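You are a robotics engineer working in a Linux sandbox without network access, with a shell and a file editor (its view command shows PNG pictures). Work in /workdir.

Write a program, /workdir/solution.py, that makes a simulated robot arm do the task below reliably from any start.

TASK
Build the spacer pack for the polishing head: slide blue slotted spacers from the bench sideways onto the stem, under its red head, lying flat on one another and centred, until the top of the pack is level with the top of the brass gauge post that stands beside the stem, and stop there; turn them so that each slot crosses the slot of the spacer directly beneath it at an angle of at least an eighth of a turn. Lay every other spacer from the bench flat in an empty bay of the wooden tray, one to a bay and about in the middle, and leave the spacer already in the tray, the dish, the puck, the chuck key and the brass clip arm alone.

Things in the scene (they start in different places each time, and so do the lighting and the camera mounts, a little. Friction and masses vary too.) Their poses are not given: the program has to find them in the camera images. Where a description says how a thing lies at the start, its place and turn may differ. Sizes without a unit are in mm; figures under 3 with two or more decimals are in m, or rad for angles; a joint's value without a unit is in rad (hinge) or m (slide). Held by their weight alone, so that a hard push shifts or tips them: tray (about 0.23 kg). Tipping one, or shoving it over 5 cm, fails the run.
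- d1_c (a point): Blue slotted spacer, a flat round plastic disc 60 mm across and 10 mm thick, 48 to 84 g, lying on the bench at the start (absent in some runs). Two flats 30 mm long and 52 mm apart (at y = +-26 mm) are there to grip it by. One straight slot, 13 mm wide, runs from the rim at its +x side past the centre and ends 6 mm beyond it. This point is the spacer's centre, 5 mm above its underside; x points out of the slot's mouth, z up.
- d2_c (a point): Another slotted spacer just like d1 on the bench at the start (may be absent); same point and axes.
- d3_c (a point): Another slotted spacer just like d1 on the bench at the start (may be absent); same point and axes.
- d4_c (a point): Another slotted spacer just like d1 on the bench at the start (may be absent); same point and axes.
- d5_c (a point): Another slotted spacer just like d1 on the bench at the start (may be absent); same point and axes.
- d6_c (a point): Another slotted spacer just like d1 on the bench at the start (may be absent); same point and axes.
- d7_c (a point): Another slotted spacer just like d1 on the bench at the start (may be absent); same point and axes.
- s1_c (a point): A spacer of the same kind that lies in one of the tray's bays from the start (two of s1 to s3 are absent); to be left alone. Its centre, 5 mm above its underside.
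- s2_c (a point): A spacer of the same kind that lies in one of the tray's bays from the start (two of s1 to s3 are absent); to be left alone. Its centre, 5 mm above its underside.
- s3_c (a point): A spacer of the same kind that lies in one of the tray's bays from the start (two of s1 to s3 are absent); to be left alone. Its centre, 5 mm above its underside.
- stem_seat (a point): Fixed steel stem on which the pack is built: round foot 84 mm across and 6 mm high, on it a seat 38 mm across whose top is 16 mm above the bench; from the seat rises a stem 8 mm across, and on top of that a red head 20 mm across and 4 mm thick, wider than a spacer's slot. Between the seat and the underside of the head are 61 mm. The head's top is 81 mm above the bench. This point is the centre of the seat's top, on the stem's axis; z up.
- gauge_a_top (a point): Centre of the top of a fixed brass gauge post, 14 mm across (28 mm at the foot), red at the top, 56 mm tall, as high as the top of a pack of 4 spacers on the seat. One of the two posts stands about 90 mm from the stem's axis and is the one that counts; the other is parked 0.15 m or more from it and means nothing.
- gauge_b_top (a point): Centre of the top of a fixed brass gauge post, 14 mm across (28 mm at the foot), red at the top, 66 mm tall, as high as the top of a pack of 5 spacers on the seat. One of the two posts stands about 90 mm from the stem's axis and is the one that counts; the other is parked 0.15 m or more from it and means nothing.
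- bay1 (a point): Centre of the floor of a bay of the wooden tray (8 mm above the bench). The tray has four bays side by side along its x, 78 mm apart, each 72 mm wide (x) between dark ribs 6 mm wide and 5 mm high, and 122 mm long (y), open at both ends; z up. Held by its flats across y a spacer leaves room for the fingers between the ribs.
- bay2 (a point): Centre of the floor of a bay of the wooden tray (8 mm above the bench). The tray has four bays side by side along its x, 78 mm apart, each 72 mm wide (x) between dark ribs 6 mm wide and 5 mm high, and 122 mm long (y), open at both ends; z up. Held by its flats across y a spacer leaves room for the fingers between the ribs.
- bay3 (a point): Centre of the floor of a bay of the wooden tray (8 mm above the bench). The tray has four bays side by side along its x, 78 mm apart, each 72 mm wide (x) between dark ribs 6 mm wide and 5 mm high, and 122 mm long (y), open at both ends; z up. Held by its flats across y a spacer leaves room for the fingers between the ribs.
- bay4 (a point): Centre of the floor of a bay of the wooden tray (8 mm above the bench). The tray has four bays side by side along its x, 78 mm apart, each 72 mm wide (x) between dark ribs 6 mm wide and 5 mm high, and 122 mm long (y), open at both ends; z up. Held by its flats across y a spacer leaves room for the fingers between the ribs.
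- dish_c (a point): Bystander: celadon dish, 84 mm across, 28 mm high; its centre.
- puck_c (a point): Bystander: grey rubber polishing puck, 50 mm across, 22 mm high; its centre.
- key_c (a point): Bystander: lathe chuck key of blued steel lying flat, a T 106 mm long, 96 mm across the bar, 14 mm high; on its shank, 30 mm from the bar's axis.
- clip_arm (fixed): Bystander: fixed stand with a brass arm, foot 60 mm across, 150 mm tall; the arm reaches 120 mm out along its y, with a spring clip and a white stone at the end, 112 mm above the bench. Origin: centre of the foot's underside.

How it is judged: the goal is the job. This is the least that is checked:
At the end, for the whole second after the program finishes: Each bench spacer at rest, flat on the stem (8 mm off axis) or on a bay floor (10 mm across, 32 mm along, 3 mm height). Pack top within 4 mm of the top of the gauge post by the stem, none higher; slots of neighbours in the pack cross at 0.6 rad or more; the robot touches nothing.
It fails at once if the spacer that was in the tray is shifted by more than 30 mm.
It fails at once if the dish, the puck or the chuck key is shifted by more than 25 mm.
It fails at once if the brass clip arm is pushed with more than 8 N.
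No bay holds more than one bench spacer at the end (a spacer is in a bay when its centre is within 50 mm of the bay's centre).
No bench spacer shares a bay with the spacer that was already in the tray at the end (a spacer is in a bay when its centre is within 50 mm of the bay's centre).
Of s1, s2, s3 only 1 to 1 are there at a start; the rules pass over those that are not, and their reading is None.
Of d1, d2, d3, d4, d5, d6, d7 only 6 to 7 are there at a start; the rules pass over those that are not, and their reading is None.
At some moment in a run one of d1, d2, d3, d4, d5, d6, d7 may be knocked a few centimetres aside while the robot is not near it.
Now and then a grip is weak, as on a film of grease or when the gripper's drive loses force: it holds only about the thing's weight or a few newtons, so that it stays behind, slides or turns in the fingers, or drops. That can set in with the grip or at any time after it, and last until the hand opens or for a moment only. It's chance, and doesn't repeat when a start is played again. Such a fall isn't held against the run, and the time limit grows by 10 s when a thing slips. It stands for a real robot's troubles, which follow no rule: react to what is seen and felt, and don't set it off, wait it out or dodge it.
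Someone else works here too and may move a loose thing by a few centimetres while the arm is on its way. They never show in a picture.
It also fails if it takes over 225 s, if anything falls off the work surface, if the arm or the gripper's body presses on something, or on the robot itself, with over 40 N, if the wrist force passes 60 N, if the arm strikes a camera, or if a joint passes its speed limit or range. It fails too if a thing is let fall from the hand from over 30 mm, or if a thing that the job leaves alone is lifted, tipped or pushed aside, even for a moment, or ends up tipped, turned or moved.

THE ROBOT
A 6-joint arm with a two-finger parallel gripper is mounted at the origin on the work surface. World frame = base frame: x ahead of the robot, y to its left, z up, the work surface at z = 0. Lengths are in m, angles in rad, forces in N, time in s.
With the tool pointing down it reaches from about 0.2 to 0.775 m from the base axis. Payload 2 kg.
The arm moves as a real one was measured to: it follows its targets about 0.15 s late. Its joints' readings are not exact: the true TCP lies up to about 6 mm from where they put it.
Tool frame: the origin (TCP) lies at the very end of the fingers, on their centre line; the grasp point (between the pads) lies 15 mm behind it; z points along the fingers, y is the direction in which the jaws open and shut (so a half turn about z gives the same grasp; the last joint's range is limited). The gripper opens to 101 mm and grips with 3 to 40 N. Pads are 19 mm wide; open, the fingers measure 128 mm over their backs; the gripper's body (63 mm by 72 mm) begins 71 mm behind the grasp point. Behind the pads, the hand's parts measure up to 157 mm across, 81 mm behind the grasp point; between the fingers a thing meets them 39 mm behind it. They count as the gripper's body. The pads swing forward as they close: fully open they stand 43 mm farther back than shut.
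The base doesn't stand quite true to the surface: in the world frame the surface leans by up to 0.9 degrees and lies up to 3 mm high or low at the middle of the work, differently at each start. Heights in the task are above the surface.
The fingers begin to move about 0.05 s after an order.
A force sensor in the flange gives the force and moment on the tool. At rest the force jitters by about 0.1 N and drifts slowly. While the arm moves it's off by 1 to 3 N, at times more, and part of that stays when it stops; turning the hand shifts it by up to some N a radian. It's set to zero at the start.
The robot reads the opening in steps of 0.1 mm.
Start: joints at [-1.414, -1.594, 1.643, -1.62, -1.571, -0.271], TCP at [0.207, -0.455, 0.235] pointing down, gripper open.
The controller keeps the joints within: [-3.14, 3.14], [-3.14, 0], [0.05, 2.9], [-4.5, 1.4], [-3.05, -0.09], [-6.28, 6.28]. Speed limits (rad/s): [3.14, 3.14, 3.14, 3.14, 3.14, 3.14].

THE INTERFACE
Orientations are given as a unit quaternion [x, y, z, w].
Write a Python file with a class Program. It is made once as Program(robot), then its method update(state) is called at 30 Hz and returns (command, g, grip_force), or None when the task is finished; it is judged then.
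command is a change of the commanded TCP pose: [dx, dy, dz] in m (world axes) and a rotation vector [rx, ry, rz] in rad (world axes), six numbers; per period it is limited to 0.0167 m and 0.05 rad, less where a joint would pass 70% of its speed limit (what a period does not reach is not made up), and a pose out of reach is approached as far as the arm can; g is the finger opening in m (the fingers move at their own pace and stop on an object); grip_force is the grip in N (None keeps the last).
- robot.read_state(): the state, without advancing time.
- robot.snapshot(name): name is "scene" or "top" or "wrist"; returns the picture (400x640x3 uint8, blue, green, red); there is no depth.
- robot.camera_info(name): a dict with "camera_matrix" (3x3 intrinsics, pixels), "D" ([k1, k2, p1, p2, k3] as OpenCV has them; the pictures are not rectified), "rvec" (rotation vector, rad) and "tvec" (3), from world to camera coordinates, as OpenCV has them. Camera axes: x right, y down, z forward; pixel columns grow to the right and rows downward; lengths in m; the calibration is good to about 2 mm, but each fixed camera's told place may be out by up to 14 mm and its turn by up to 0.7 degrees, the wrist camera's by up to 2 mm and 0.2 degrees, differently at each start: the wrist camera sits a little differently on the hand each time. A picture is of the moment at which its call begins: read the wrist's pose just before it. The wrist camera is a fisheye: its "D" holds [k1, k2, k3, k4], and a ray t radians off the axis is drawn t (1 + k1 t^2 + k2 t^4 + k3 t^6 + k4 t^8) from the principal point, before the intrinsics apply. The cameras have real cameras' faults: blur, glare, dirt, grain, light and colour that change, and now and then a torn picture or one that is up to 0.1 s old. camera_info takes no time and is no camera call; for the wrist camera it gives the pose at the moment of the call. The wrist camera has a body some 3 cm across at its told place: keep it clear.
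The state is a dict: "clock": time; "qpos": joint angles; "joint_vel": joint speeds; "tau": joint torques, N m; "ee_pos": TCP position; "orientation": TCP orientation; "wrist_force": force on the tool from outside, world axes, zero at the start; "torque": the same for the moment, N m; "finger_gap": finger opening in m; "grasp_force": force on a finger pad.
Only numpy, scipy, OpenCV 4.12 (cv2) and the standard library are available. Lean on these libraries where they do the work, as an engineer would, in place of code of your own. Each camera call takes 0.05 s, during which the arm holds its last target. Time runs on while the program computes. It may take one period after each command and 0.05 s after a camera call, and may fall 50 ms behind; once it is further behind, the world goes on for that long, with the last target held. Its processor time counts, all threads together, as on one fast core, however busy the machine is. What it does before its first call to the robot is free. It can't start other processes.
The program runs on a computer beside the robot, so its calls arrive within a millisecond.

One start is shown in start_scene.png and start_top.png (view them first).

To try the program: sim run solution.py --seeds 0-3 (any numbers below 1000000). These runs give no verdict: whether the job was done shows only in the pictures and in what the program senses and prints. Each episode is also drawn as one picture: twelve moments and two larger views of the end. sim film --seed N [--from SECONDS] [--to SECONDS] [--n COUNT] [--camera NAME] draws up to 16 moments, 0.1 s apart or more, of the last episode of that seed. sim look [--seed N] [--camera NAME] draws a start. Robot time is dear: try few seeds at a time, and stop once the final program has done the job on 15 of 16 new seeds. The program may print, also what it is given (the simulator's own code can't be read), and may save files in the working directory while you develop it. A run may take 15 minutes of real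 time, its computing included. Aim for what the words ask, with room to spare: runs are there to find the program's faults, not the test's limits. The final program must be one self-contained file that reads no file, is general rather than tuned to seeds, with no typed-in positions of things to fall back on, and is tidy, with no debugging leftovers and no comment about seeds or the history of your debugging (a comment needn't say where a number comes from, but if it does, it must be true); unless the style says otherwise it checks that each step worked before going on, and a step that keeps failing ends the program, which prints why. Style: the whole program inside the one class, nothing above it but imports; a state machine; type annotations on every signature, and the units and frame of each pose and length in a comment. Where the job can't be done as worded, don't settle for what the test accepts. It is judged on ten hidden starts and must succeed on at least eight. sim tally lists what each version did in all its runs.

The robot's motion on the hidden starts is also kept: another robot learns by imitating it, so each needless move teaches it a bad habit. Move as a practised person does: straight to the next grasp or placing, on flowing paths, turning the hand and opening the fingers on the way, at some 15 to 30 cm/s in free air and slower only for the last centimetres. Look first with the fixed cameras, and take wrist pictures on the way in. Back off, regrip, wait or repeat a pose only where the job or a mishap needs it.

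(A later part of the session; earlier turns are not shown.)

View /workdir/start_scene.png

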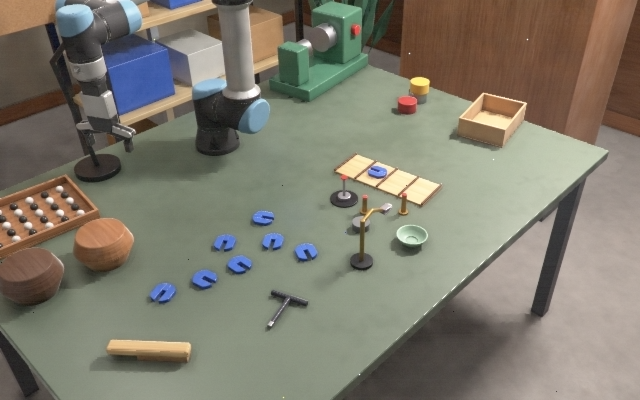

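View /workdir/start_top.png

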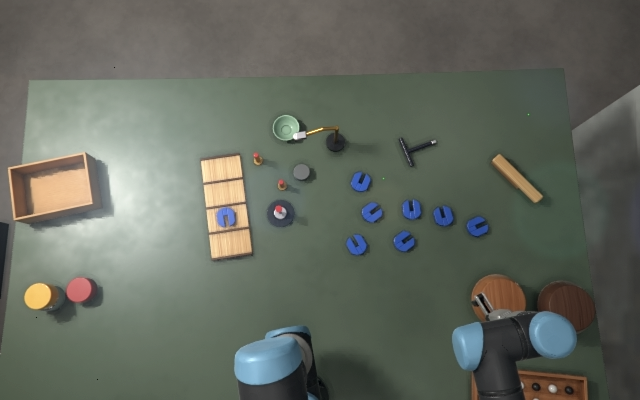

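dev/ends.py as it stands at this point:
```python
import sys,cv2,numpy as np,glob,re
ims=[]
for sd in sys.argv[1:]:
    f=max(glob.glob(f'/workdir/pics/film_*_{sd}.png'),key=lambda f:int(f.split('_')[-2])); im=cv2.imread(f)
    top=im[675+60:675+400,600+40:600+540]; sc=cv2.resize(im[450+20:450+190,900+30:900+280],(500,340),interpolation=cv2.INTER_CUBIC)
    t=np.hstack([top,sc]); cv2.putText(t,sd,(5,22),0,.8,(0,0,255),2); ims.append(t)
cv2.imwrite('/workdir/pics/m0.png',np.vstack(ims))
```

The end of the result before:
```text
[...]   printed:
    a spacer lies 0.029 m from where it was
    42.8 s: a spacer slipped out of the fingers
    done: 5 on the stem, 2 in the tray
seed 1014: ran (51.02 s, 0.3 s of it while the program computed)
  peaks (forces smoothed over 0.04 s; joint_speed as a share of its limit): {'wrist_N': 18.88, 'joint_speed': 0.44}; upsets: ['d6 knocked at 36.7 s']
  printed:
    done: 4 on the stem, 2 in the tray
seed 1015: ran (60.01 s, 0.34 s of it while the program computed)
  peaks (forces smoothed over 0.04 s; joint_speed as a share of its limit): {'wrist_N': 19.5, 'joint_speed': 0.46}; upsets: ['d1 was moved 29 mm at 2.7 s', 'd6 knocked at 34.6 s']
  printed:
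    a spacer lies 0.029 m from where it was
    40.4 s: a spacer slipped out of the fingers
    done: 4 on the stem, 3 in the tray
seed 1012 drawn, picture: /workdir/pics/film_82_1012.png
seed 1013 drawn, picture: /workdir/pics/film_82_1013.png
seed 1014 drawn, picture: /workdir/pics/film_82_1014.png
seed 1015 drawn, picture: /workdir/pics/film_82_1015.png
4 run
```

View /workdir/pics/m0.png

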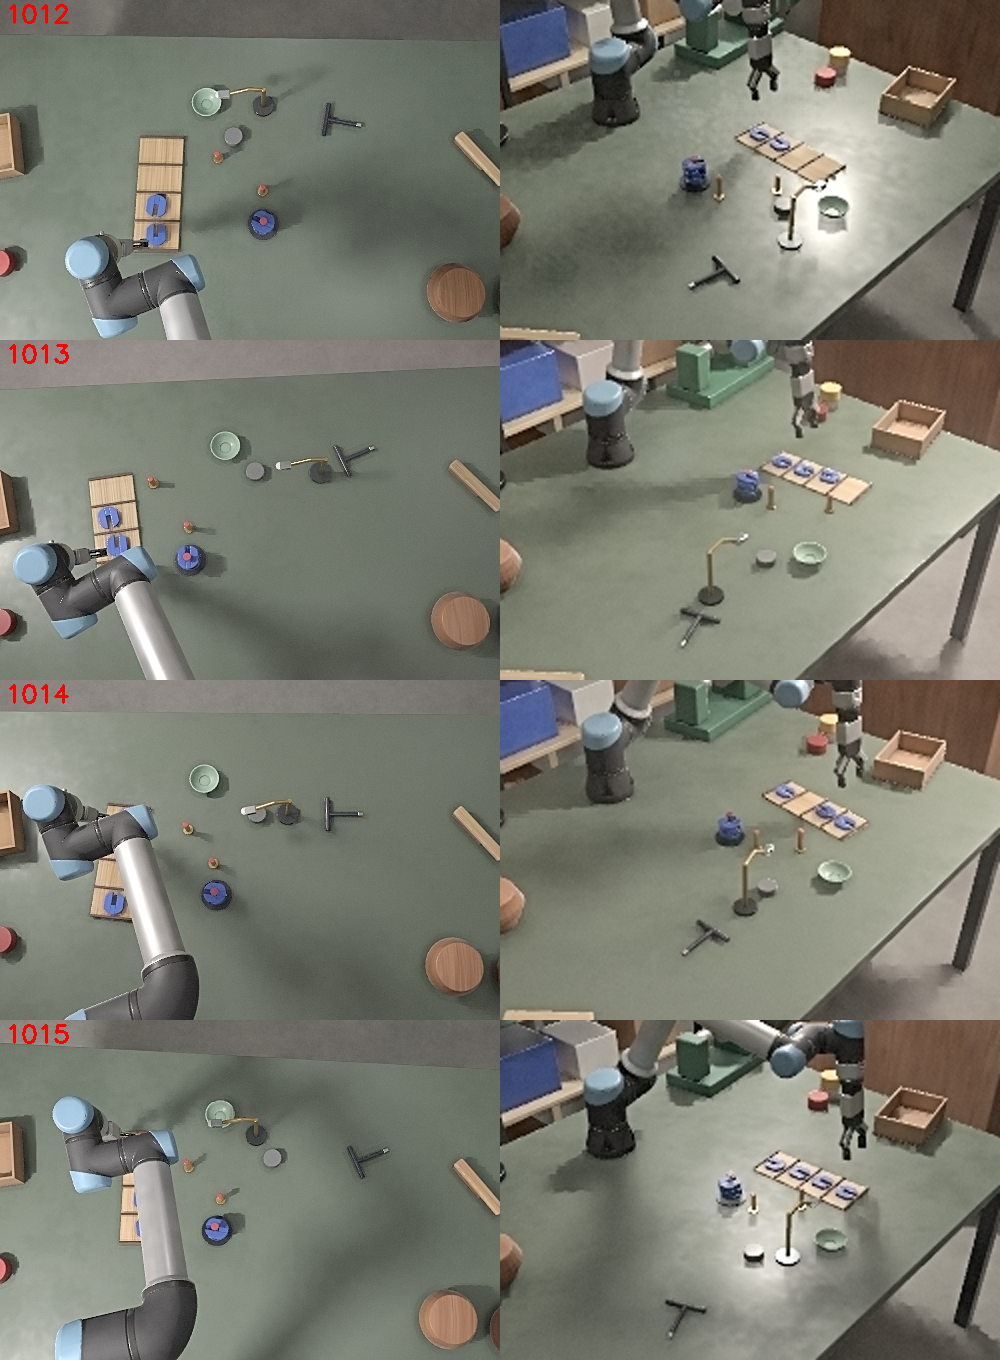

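```bash
cd /workdir && md5sum solution.py && sim run solution.py --seeds 1016-1019 && python3 dev/ends.py 1016 1017 1018 1019
```

```text
a6a55e832a2598cba85f180debb6865e  solution.py
seed 1016: ran (59.9 s, 0.42 s of it while the program computed)
  peaks (forces smoothed over 0.04 s; joint_speed as a share of its limit): {'wrist_N': 16.24, 'joint_speed': 0.41}; upsets: ['d1 was moved 24 mm at 5.8 s', 'd5 knocked at 44.1 s']
  printed:
    a spacer lies 0.024 m from where it was
    done: 4 on the stem, 3 in the tray
seed 1017: ran (50.13 s, 0.41 s of it while the program computed)
  peaks (forces smoothed over 0.04 s; joint_speed as a share of its limit): {'wrist_N': 15.77, 'joint_speed': 0.46}; upsets: ['d6 knocked at 12.0 s']
  printed:
    done: 4 on the stem, 2 in the tray
seed 1018: ran (62.19 s, 0.34 s of it while the program computed)
  peaks (forces smoothed over 0.04 s; joint_speed as a share of its limit): {'wrist_N': 13.57, 'joint_speed': 0.39}; upsets: ['d6 knocked at 13.2 s']
  printed:
    a spacer lies 0.036 m from where it was
    done: 5 on the stem, 2 in the tray
seed 1019: ran (53.67 s, 0.33 s of it while the program computed)
  peaks (forces smoothed over 0.04 s; joint_speed as a share of its limit): {'wrist_N': 16.26, 'joint_speed': 0.38}; upsets: ['d1 was moved 17 mm at 1.8 s', 'd3 knocked at 27.0 s']
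  printed:
    done: 4 on the stem, 2 in the tray
seed 1016 drawn, picture: /workdir/pics/film_86_1016.png
seed 1017 drawn, picture: /workdir/pics/film_86_1017.png
seed 1018 drawn, picture: /workdir/pics/film_86_1018.png
seed 1019 drawn, picture: /workdir/pics/film_86_1019.png
4 run
```

View /workdir/pics/m0.png

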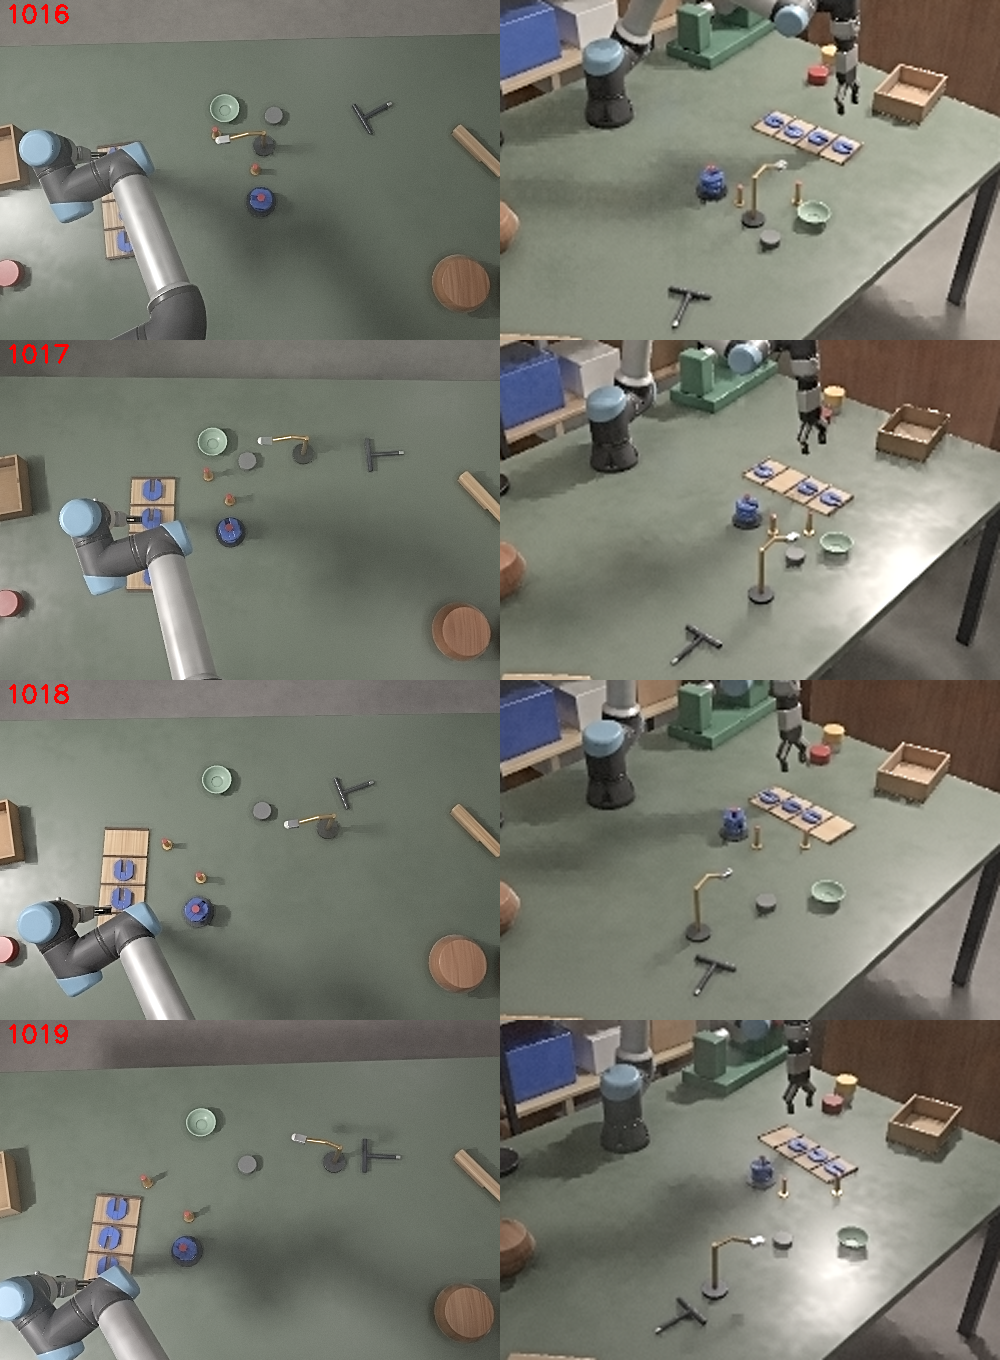

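```bash
cd /workdir && sim run solution.py --seeds 1020-1023 && python3 dev/ends.py 1020 1021 1022 1023
```

```text
seed 1020: ran (72.42 s, 0.35 s of it while the program computed)
  peaks (forces smoothed over 0.04 s; joint_speed as a share of its limit): {'wrist_N': 19.43, 'joint_speed': 0.49}; upsets: ['d5 knocked at 19.5 s']
  printed:
    8.1 s: carrying a spacer: askew
    a spacer lies 0.039 m from where it was
    done: 4 on the stem, 3 in the tray
seed 1021: ran (51.21 s, 0.62 s of it while the program computed)
  peaks (forces smoothed over 0.04 s; joint_speed as a share of its limit): {'wrist_N': 17.57, 'joint_speed': 0.37}; upsets: ['d7 knocked at 28.2 s']
  printed:
    done: 5 on the stem, 1 in the tray
seed 1022: ran (64.42 s, 0.3 s of it while the program computed)
  peaks (forces smoothed over 0.04 s; joint_speed as a share of its limit): {'wrist_N': 15.6, 'joint_speed': 0.43}; upsets: ['d1 was moved 26 mm at 2.8 s', 'd2 knocked at 44.4 s']
  printed:
    a spacer lies 0.027 m from where it was
    done: 4 on the stem, 3 in the tray
seed 1023: ran (63.07 s, 0.37 s of it while the program computed)
  peaks (forces smoothed over 0.04 s; joint_speed as a share of its limit): {'wrist_N': 15.55, 'joint_speed': 0.42}; upsets: ['d1 was moved 34 mm at 1.7 s', 'd1 knocked at 22.9 s']
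  printed:
    40.8 s: a spacer slipped out of the fingers
    42.9 s: a spacer slipped out of the fingers
    done: 4 on the stem, 3 in the tray
seed 1020 drawn, picture: /workdir/pics/film_90_1020.png
seed 1021 drawn, picture: /workdir/pics/film_90_1021.png
seed 1022 drawn, picture: /workdir/pics/film_90_1022.png
seed 1023 drawn, picture: /workdir/pics/film_90_1023.png
4 run
```

View /workdir/pics/m0.png

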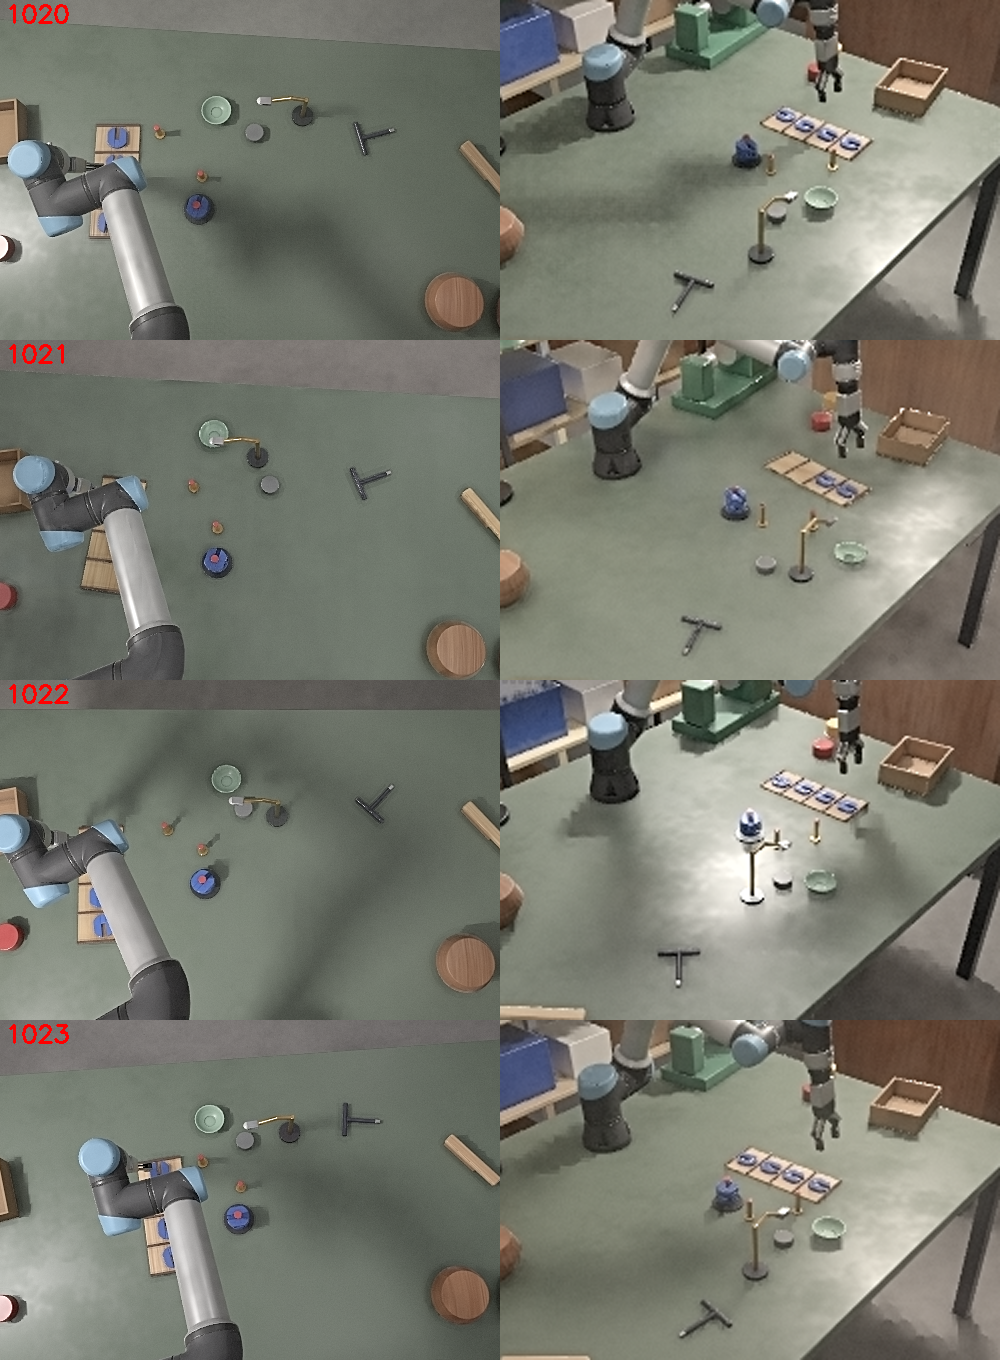

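```bash
cd /workdir && sim film --seed 1023 --from 38 --to 47 --n 16 --camera scene
```

```bash
cd /workdir && sim run solution.py --seeds 1024-1027 && python3 dev/ends.py 1024 1025 1026 1027
```

```text
picture: /workdir/pics/part_5_1023.png
```

```text
seed 1024: ran (68.67 s, 0.38 s of it while the program computed)
  peaks (forces smoothed over 0.04 s; joint_speed as a share of its limit): {'wrist_N': 12.99, 'joint_speed': 0.38}; upsets: ['d4 knocked at 43.7 s']
  printed:
    20.2 s: a spacer slipped out of the fingers
    45.7 s: the fingers did not get a full hold
    a spacer lies 0.037 m from where it was
    58.1 s: the fingers did not get a full hold
    61.8 s: the fingers did not get a full hold
    65.1 s: the fingers did not get a full hold
    giving up after 5 tries: the fingers did not get a full hold
seed 1025: ran (64.8 s, 0.4 s of it while the program computed)
  peaks (forces smoothed over 0.04 s; joint_speed as a share of its limit): {'wrist_N': 13.14, 'joint_speed': 0.51}; upsets: ['d1 was moved 22 mm at 6.1 s']
  printed:
    a spacer lies 0.020 m from where it was
    9.8 s: the spacer has moved
    13.9 s: a spacer slipped out of the fingers
    29.4 s: a spacer slipped out of the fingers
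    done: 4 on the stem, 3 in the tray
seed 1026: ran (63.35 s, 0.42 s of it while the program computed)
  peaks (forces smoothed over 0.04 s; joint_speed as a share of its limit): {'wrist_N': 16.42, 'joint_speed': 0.47}; upsets: ['d1 was moved 24 mm at 1.4 s', 'd6 knocked at 43.2 s']
  printed:
    1.6 s: something has come too close to the spacer
    13.8 s: a spacer slipped out of the fingers
    done: 5 on the stem, 2 in the tray
seed 1027: ran (54.87 s, 0.35 s of it while the program computed)
  peaks (forces smoothed over 0.04 s; joint_speed as a share of its limit): {'wrist_N': 9.85, 'joint_speed': 0.48}; upsets: ['d1 was moved 24 mm at 2.9 s', 'd4 knocked at 23.4 s']
  printed:
    a spacer lies 0.024 m from where it was
    44.5 s: a spacer slipped out of the fingers
    a spacer lies 0.022 m from where it was
    done: 4 on the stem, 2 in the tray
seed 1024 drawn, picture: /workdir/pics/film_94_1024.png
seed 1025 drawn, picture: /workdir/pics/film_94_1025.png
seed 1026 drawn, picture: /workdir/pics/film_94_1026.png
seed 1027 drawn, picture: /workdir/pics/film_94_1027.png
4 run
```

View /workdir/pics/m0.png

View /workdir/pics/part_5_1023.png

View /workdir/pics/film_94_1024.png

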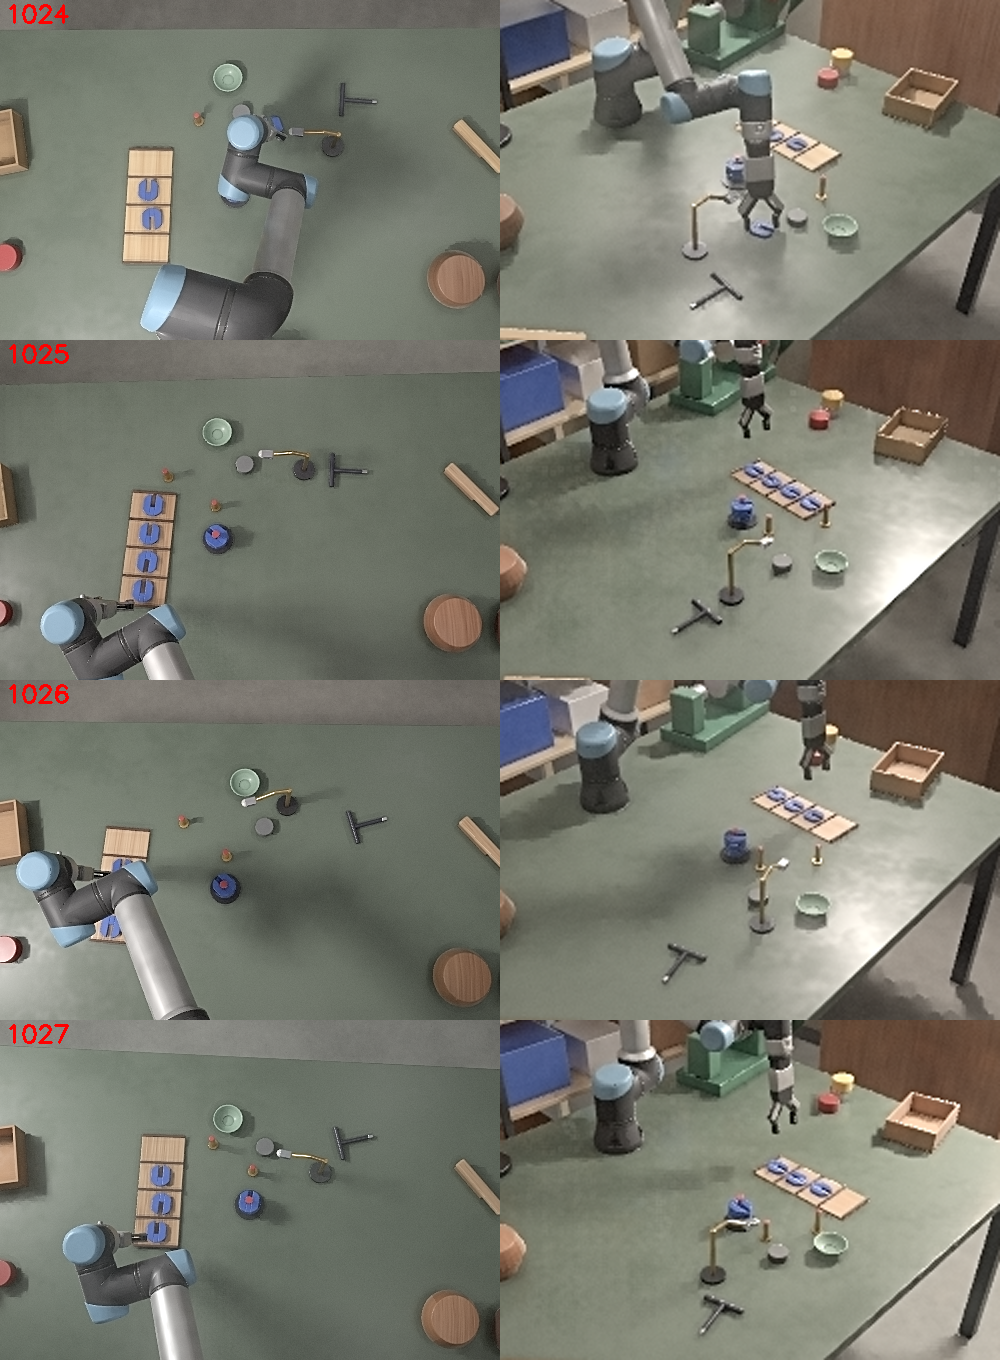

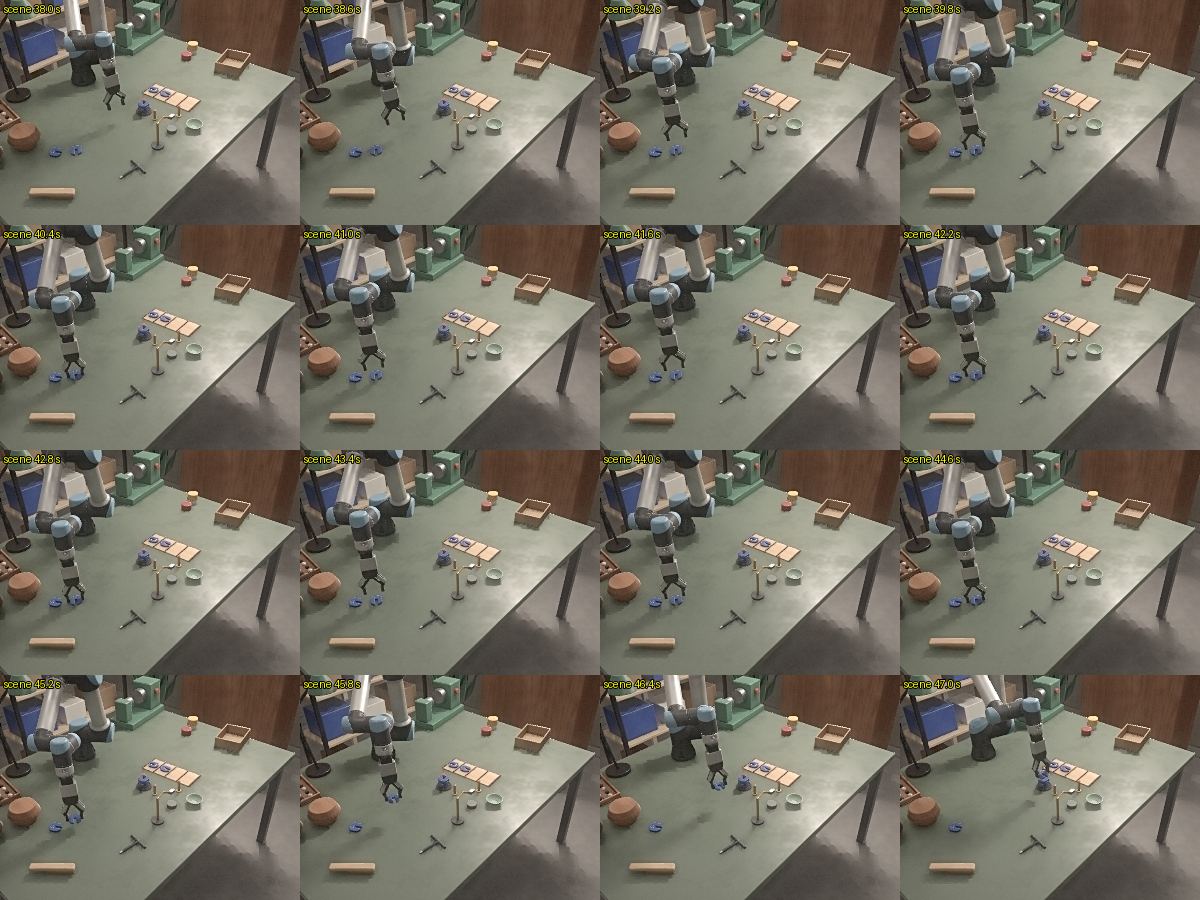

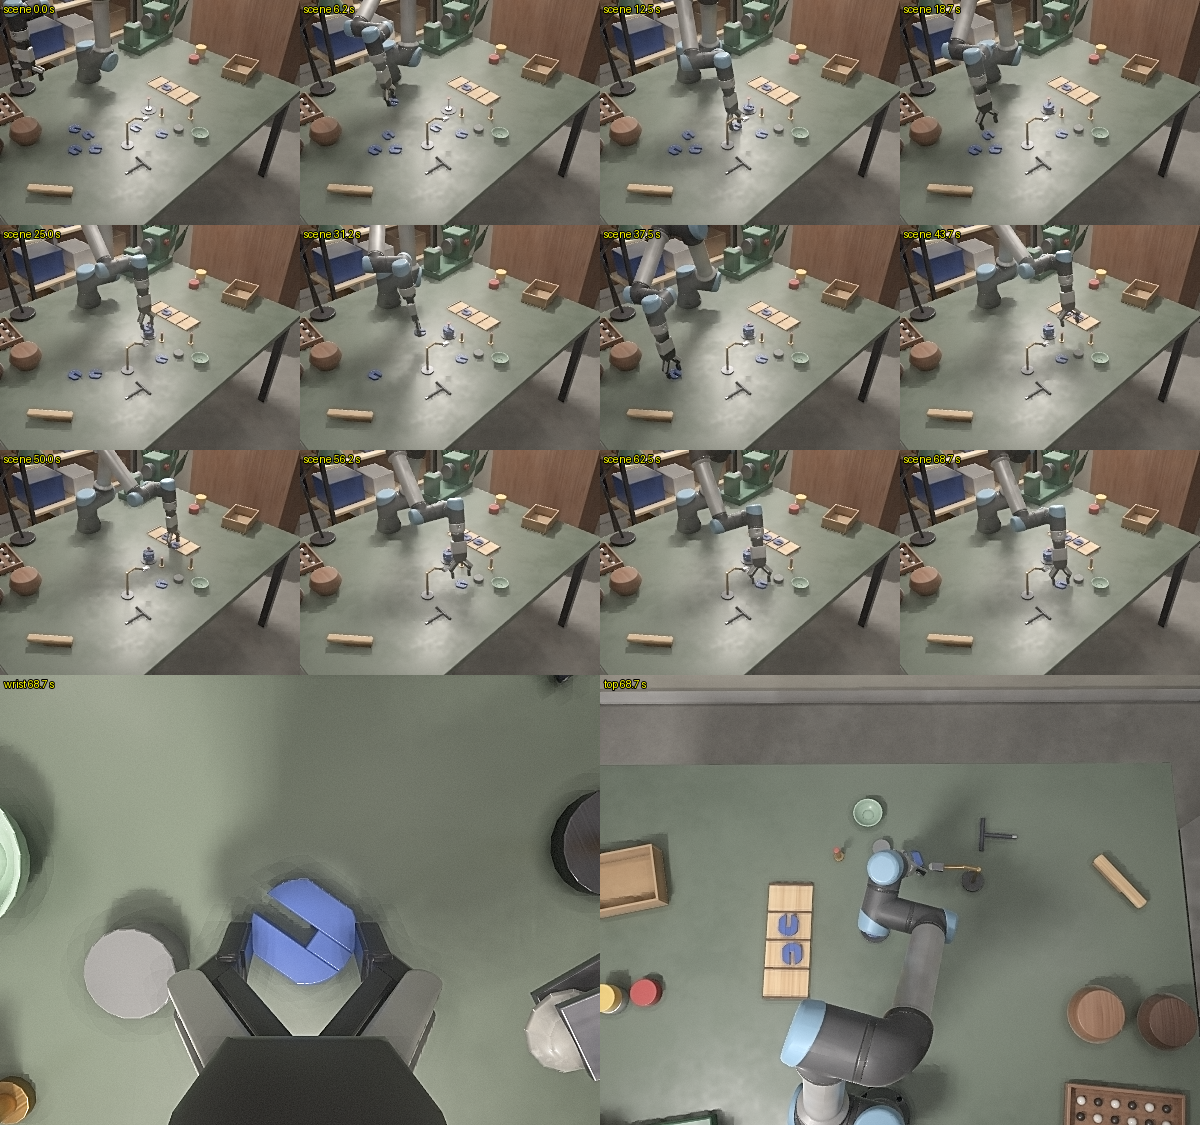

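```bash
cd /workdir && sim film --seed 1024 --from 43 --to 68.6 --n 16 --camera wrist; grep -n "full hold" solution.py; grep -n "    def " solution.py
```

```text
picture: /workdir/pics/part_6_1024.png
299:            return self._retry("a spacer leans" if leaning else "the fingers did not get a full hold", "drag")
300:        if grip.sounding is not None:               # a full hold shows that it was the bench that was felt
84:    def __init__(self, robot: Any) -> None:
136:    def update(self, state: dict) -> tuple[np.ndarray, float, float] | None:
154:    def _survey(self) -> Step:
184:    def _choose(self) -> Step:
195:        def effort(spacer: Record) -> float:
202:    def _reach(self) -> Step:
209:        def goal() -> np.ndarray:
212:        def watch(left: float) -> str:
252:    def _feel(self) -> Step:
268:    def _grasp(self) -> Step:
306:    def _thread(self) -> Step:
312:        def goal() -> np.ndarray:
316:        def watch(left: float) -> str:
330:    def _stow(self) -> Step:
341:        def goal() -> np.ndarray:
346:        def watch(left: float) -> str:
357:    def _set_aside(self) -> Step:
366:        def goal() -> np.ndarray:
369:        def watch(left: float) -> str:
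375:    def _drag(self) -> Step:
392:    def _lower(self) -> Step:
413:    def _release(self) -> Step:
431:    def _recover(self) -> Step:
439:    def _square(self) -> Step:
449:            def goal() -> np.ndarray:
453:            def watch(left: float) -> str:
468:    def _search(self) -> Step:
477:    def _verify(self) -> Step:
492:    def _check_pack(self, cameras: list[str]) -> str:
506:    def _retry(self, why: str, state: str) -> str:
515:    def _after_carry(self, outcome: str, again: str) -> str:
530:    def _grip_verdict(self, sure: bool) -> str:
539:    def _dropped(self) -> bool:
547:    def _empty(self) -> bool:
553:    def _new_spacer(self, pose: np.ndarray, rumoured: bool = False) -> Record:
563:    def _behind_pack(self, yaw: float) -> np.ndarray:
568:    def _shift_map(self, shift: np.ndarray, but: Record | None = None) -> None:
575:    def _bench(self, at: np.ndarray) -> tuple[float, float]:
586:    def _expected(self, at: np.ndarray, above: float) -> tuple[float, float]:
591:    def _pack_level(self, index: int) -> float:
596:    def _raised(self, spacer: Record) -> bool:
603:    def _dip(self, spacer: Record) -> float:
607:    def _from_stem(self) -> float:
612:    def _half_on(self) -> bool:
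616:    def _bays(self, tray: np.ndarray) -> np.ndarray:
620:    def _in_tray_frame(self, pose: np.ndarray, bay: int | None = None) -> np.ndarray:
625:    def _over_tray(self, pose: np.ndarray, margin: float = 0.0) -> bool:
629:    def _in_taken_bay(self, pose: np.ndarray) -> bool:
633:    def _in_its_bay(self, spacer: Record) -> bool:
637:    def _obstacles(self, but: Record | None = None) -> np.ndarray:
651:    def _room(self, places: np.ndarray) -> np.ndarray:
659:    def _rescan(self, views: list[Record], lost: Record | None = None) -> None:
680:    def _rumour(self, pose: np.ndarray) -> bool:
688:    def _settle_rumour(self, spacer: Record, seen: bool) -> None:
698:    def _lying_spacers(self, view: Record) -> np.ndarray:
711:    def _left_alone(self, view: Record, pose: np.ndarray) -> bool:
720:    def _pair(places: list, seen: list, reaches: list) -> dict[int, int]:
731:    def _pad_setback(opening: float) -> float:
736:    def _heel(self, opening: float, pitch: float) -> float:
741:    def _hand(self, opening: float, loaded: bool = False) -> np.ndarray:
754:    def _clearance(poses: np.ndarray, hand: np.ndarray, obstacles: np.ndarray) -> np.ndarray:
764:    def _best_grip(self, spacer: Record) -> Record:
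783:    def _grip_obstacles(self, spacer: Record) -> np.ndarray:
793:    def _grip_room(self, spacer: Record, grip: Record, obstacles: np.ndarray) -> float:
800:    def _grip_pose(self, spacer: Record, grip: Record) -> np.ndarray:
809:    def _lifted(pose: np.ndarray, height: float) -> np.ndarray:
814:    def _carry_pose(self, rest: np.ndarray, above: float) -> np.ndarray:
820:    def _held_pose(self) -> np.ndarray:
824:    def _heading(self) -> float:
839:    def _route(self, goal: Callable[[], np.ndarray], lowest: float, entry: np.ndarray | None = None,
855:        def arch(height: float, rounding: float, detour: float) -> np.ndarray:
870:        def cost(shape: tuple[float, float, float]) -> float:
881:        def course() -> np.ndarray:
886:    def _short_route(self, goal: Callable[[], np.ndarray]) -> Callable[[], np.ndarray]:
890:        def course() -> np.ndarray:
898:    def _round(start: np.ndarray, corners: list[tuple[np.ndarray, float]], end: np.ndarray) -> np.ndarray:
909:    def _arc(self, curve: np.ndarray) -> np.ndarray:
916:    def _follow(self, course: Callable[[], np.ndarray], watch: Callable[[float], str], gate: float = 0.0) -> Step:
950:    def _creep_down(self, deepest: float, speed: float) -> Generator[None, None, bool]:
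961:    def _glide(self, corners: list[tuple[np.ndarray, float]], end: np.ndarray) -> Step:
965:        def course() -> np.ndarray:
968:        def watch(left: float) -> str:
973:    def _withdraw(self, height: float, aside: float) -> Step:
984:    def _settle(self, within: float) -> Generator[None, None, None]:
993:    def _pause(self, seconds: float) -> Generator[None, None, None]:
999:    def _halt(self, pose: np.ndarray) -> None:
1003:    def _command(self) -> np.ndarray:
1021:    def _wrap(angle: Any) -> Any:
1026:    def _matrix(pose: np.ndarray) -> np.ndarray:
1032:    def _pose(self, matrix: np.ndarray, yaw: float = 0.0) -> np.ndarray:
1039:    def _tcp(state: dict) -> np.ndarray:
1047:    def _build_models(self) -> None:
1052:        def arc(radius: float, first: float, last: float, count: int) -> np.ndarray:
1057:        def line(first: tuple, last: tuple, normal: tuple, count: int) -> np.ndarray:
1060:        def outline(pieces: list, top: float, wall: float, tint: str, swell: float) -> Record:
1101:    def _cells(half: float, cell: float, yaw: float = 0.0) -> tuple[np.ndarray, np.ndarray]:
1107:    def _disc(self, radius: float, half: float) -> np.ndarray:
1111:    def _camera(self, name: str) -> Record:
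1118:    def _look(self, name: str, count: int = 1) -> Record:
1131:    def _look_round(self, count: int = 1) -> list[Record]:
1135:    def _picture_due(self, left: float, of: np.ndarray | None = None) -> bool:
1141:    def _in_sight(self, view: Record, point: np.ndarray, radius: float) -> bool:
1147:    def _project(view: Record, points: np.ndarray) -> np.ndarray:
1154:    def _sample(image: np.ndarray, pixels: np.ndarray) -> np.ndarray:
1159:    def _tint(view: Record, tint: str) -> np.ndarray:
1172:    def _plan(self, view: Record, image: np.ndarray, centre: np.ndarray, half: tuple, z: float,
1182:    def _peak(self, score: np.ndarray, centre: np.ndarray, cell: float = CELL) -> tuple[np.ndarray, float]:
1190:    def _likeness(plan: np.ndarray, pattern: np.ndarray) -> np.ndarray:
1196:    def _spot(self, plan: np.ndarray, radius: float) -> np.ndarray:
1204:    def _find_spacers(self, view: Record, centre: np.ndarray, half: tuple, top: float,
1222:    def _spacers_near(self, view: Record, pose: np.ndarray, half: float) -> np.ndarray:
1226:    def _hue(self, view: Record, centre: np.ndarray, half: float, z: float) -> np.ndarray:
1231:    def _arm_caps(self, view: Record, centre: np.ndarray, half: float, z: float) -> np.ndarray:
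1237:    def _merge(found: list[np.ndarray]) -> list[np.ndarray]:
1245:    def _find_tray(self, views: list[Record], centre: np.ndarray, half: tuple, yaws: np.ndarray,
1251:        def matched(plan: np.ndarray, pattern: np.ndarray) -> np.ndarray:
1281:    def _find_resident(self, views: list[Record]) -> None:
1292:    def _find_fixtures(self, views: list[Record], spacers: np.ndarray) -> bool:
1296:        def plans(tint: str, heights: tuple) -> list[np.ndarray]:
1300:        def spots(tint: str, heights: tuple, radius: float) -> np.ndarray:
1303:        def dark_foot(pattern: np.ndarray) -> np.ndarray:
1306:        def distance(point: np.ndarray) -> np.ndarray:
1334:    def _find_clutter(self, view: Record) -> np.ndarray:
1351:    def _pack_outline(self, view: Record, axis: np.ndarray, half: float, z: float) -> np.ndarray:
1362:    def _pack_bulge(self, view: Record) -> tuple[float, float] | None:
1376:        def extent(blue: np.ndarray) -> np.ndarray:
1392:    def _fit(self, view: Record, thing: str, guess: np.ndarray, spread: np.ndarray,
1439:    def _new_track() -> Record:
1443:    def _sure(self, track: Record, within: float) -> bool:
1447:    def _fuse(self, view: Record, fit: Record, track: Record, pose: np.ndarray, z: tuple[float, float]) -> None:
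1487:    def _sight_spacer(self, view: Record, spacer: Record, track: Record) -> None:
1522:    def _sight_leaning(self, view: Record, spacer: Record, track: Record, others: list[np.ndarray]) -> None:
1545:    def _sight_held(self, view: Record) -> None:
1565:    def _sight_red(self, view: Record, thing: str, pose: np.ndarray, radius: float) -> Record | None:
1576:    def _sight_stem(self, view: Record, aiming: bool = False) -> None:
1591:    def _sight_post(self, view: Record) -> None:
1603:    def _pack_size(self) -> int | None:
1611:    def _sight_tray(self, view: Record, floor: float, track: Record) -> None:
1619:    def _lies_right(self, spacer: Record) -> bool:
```

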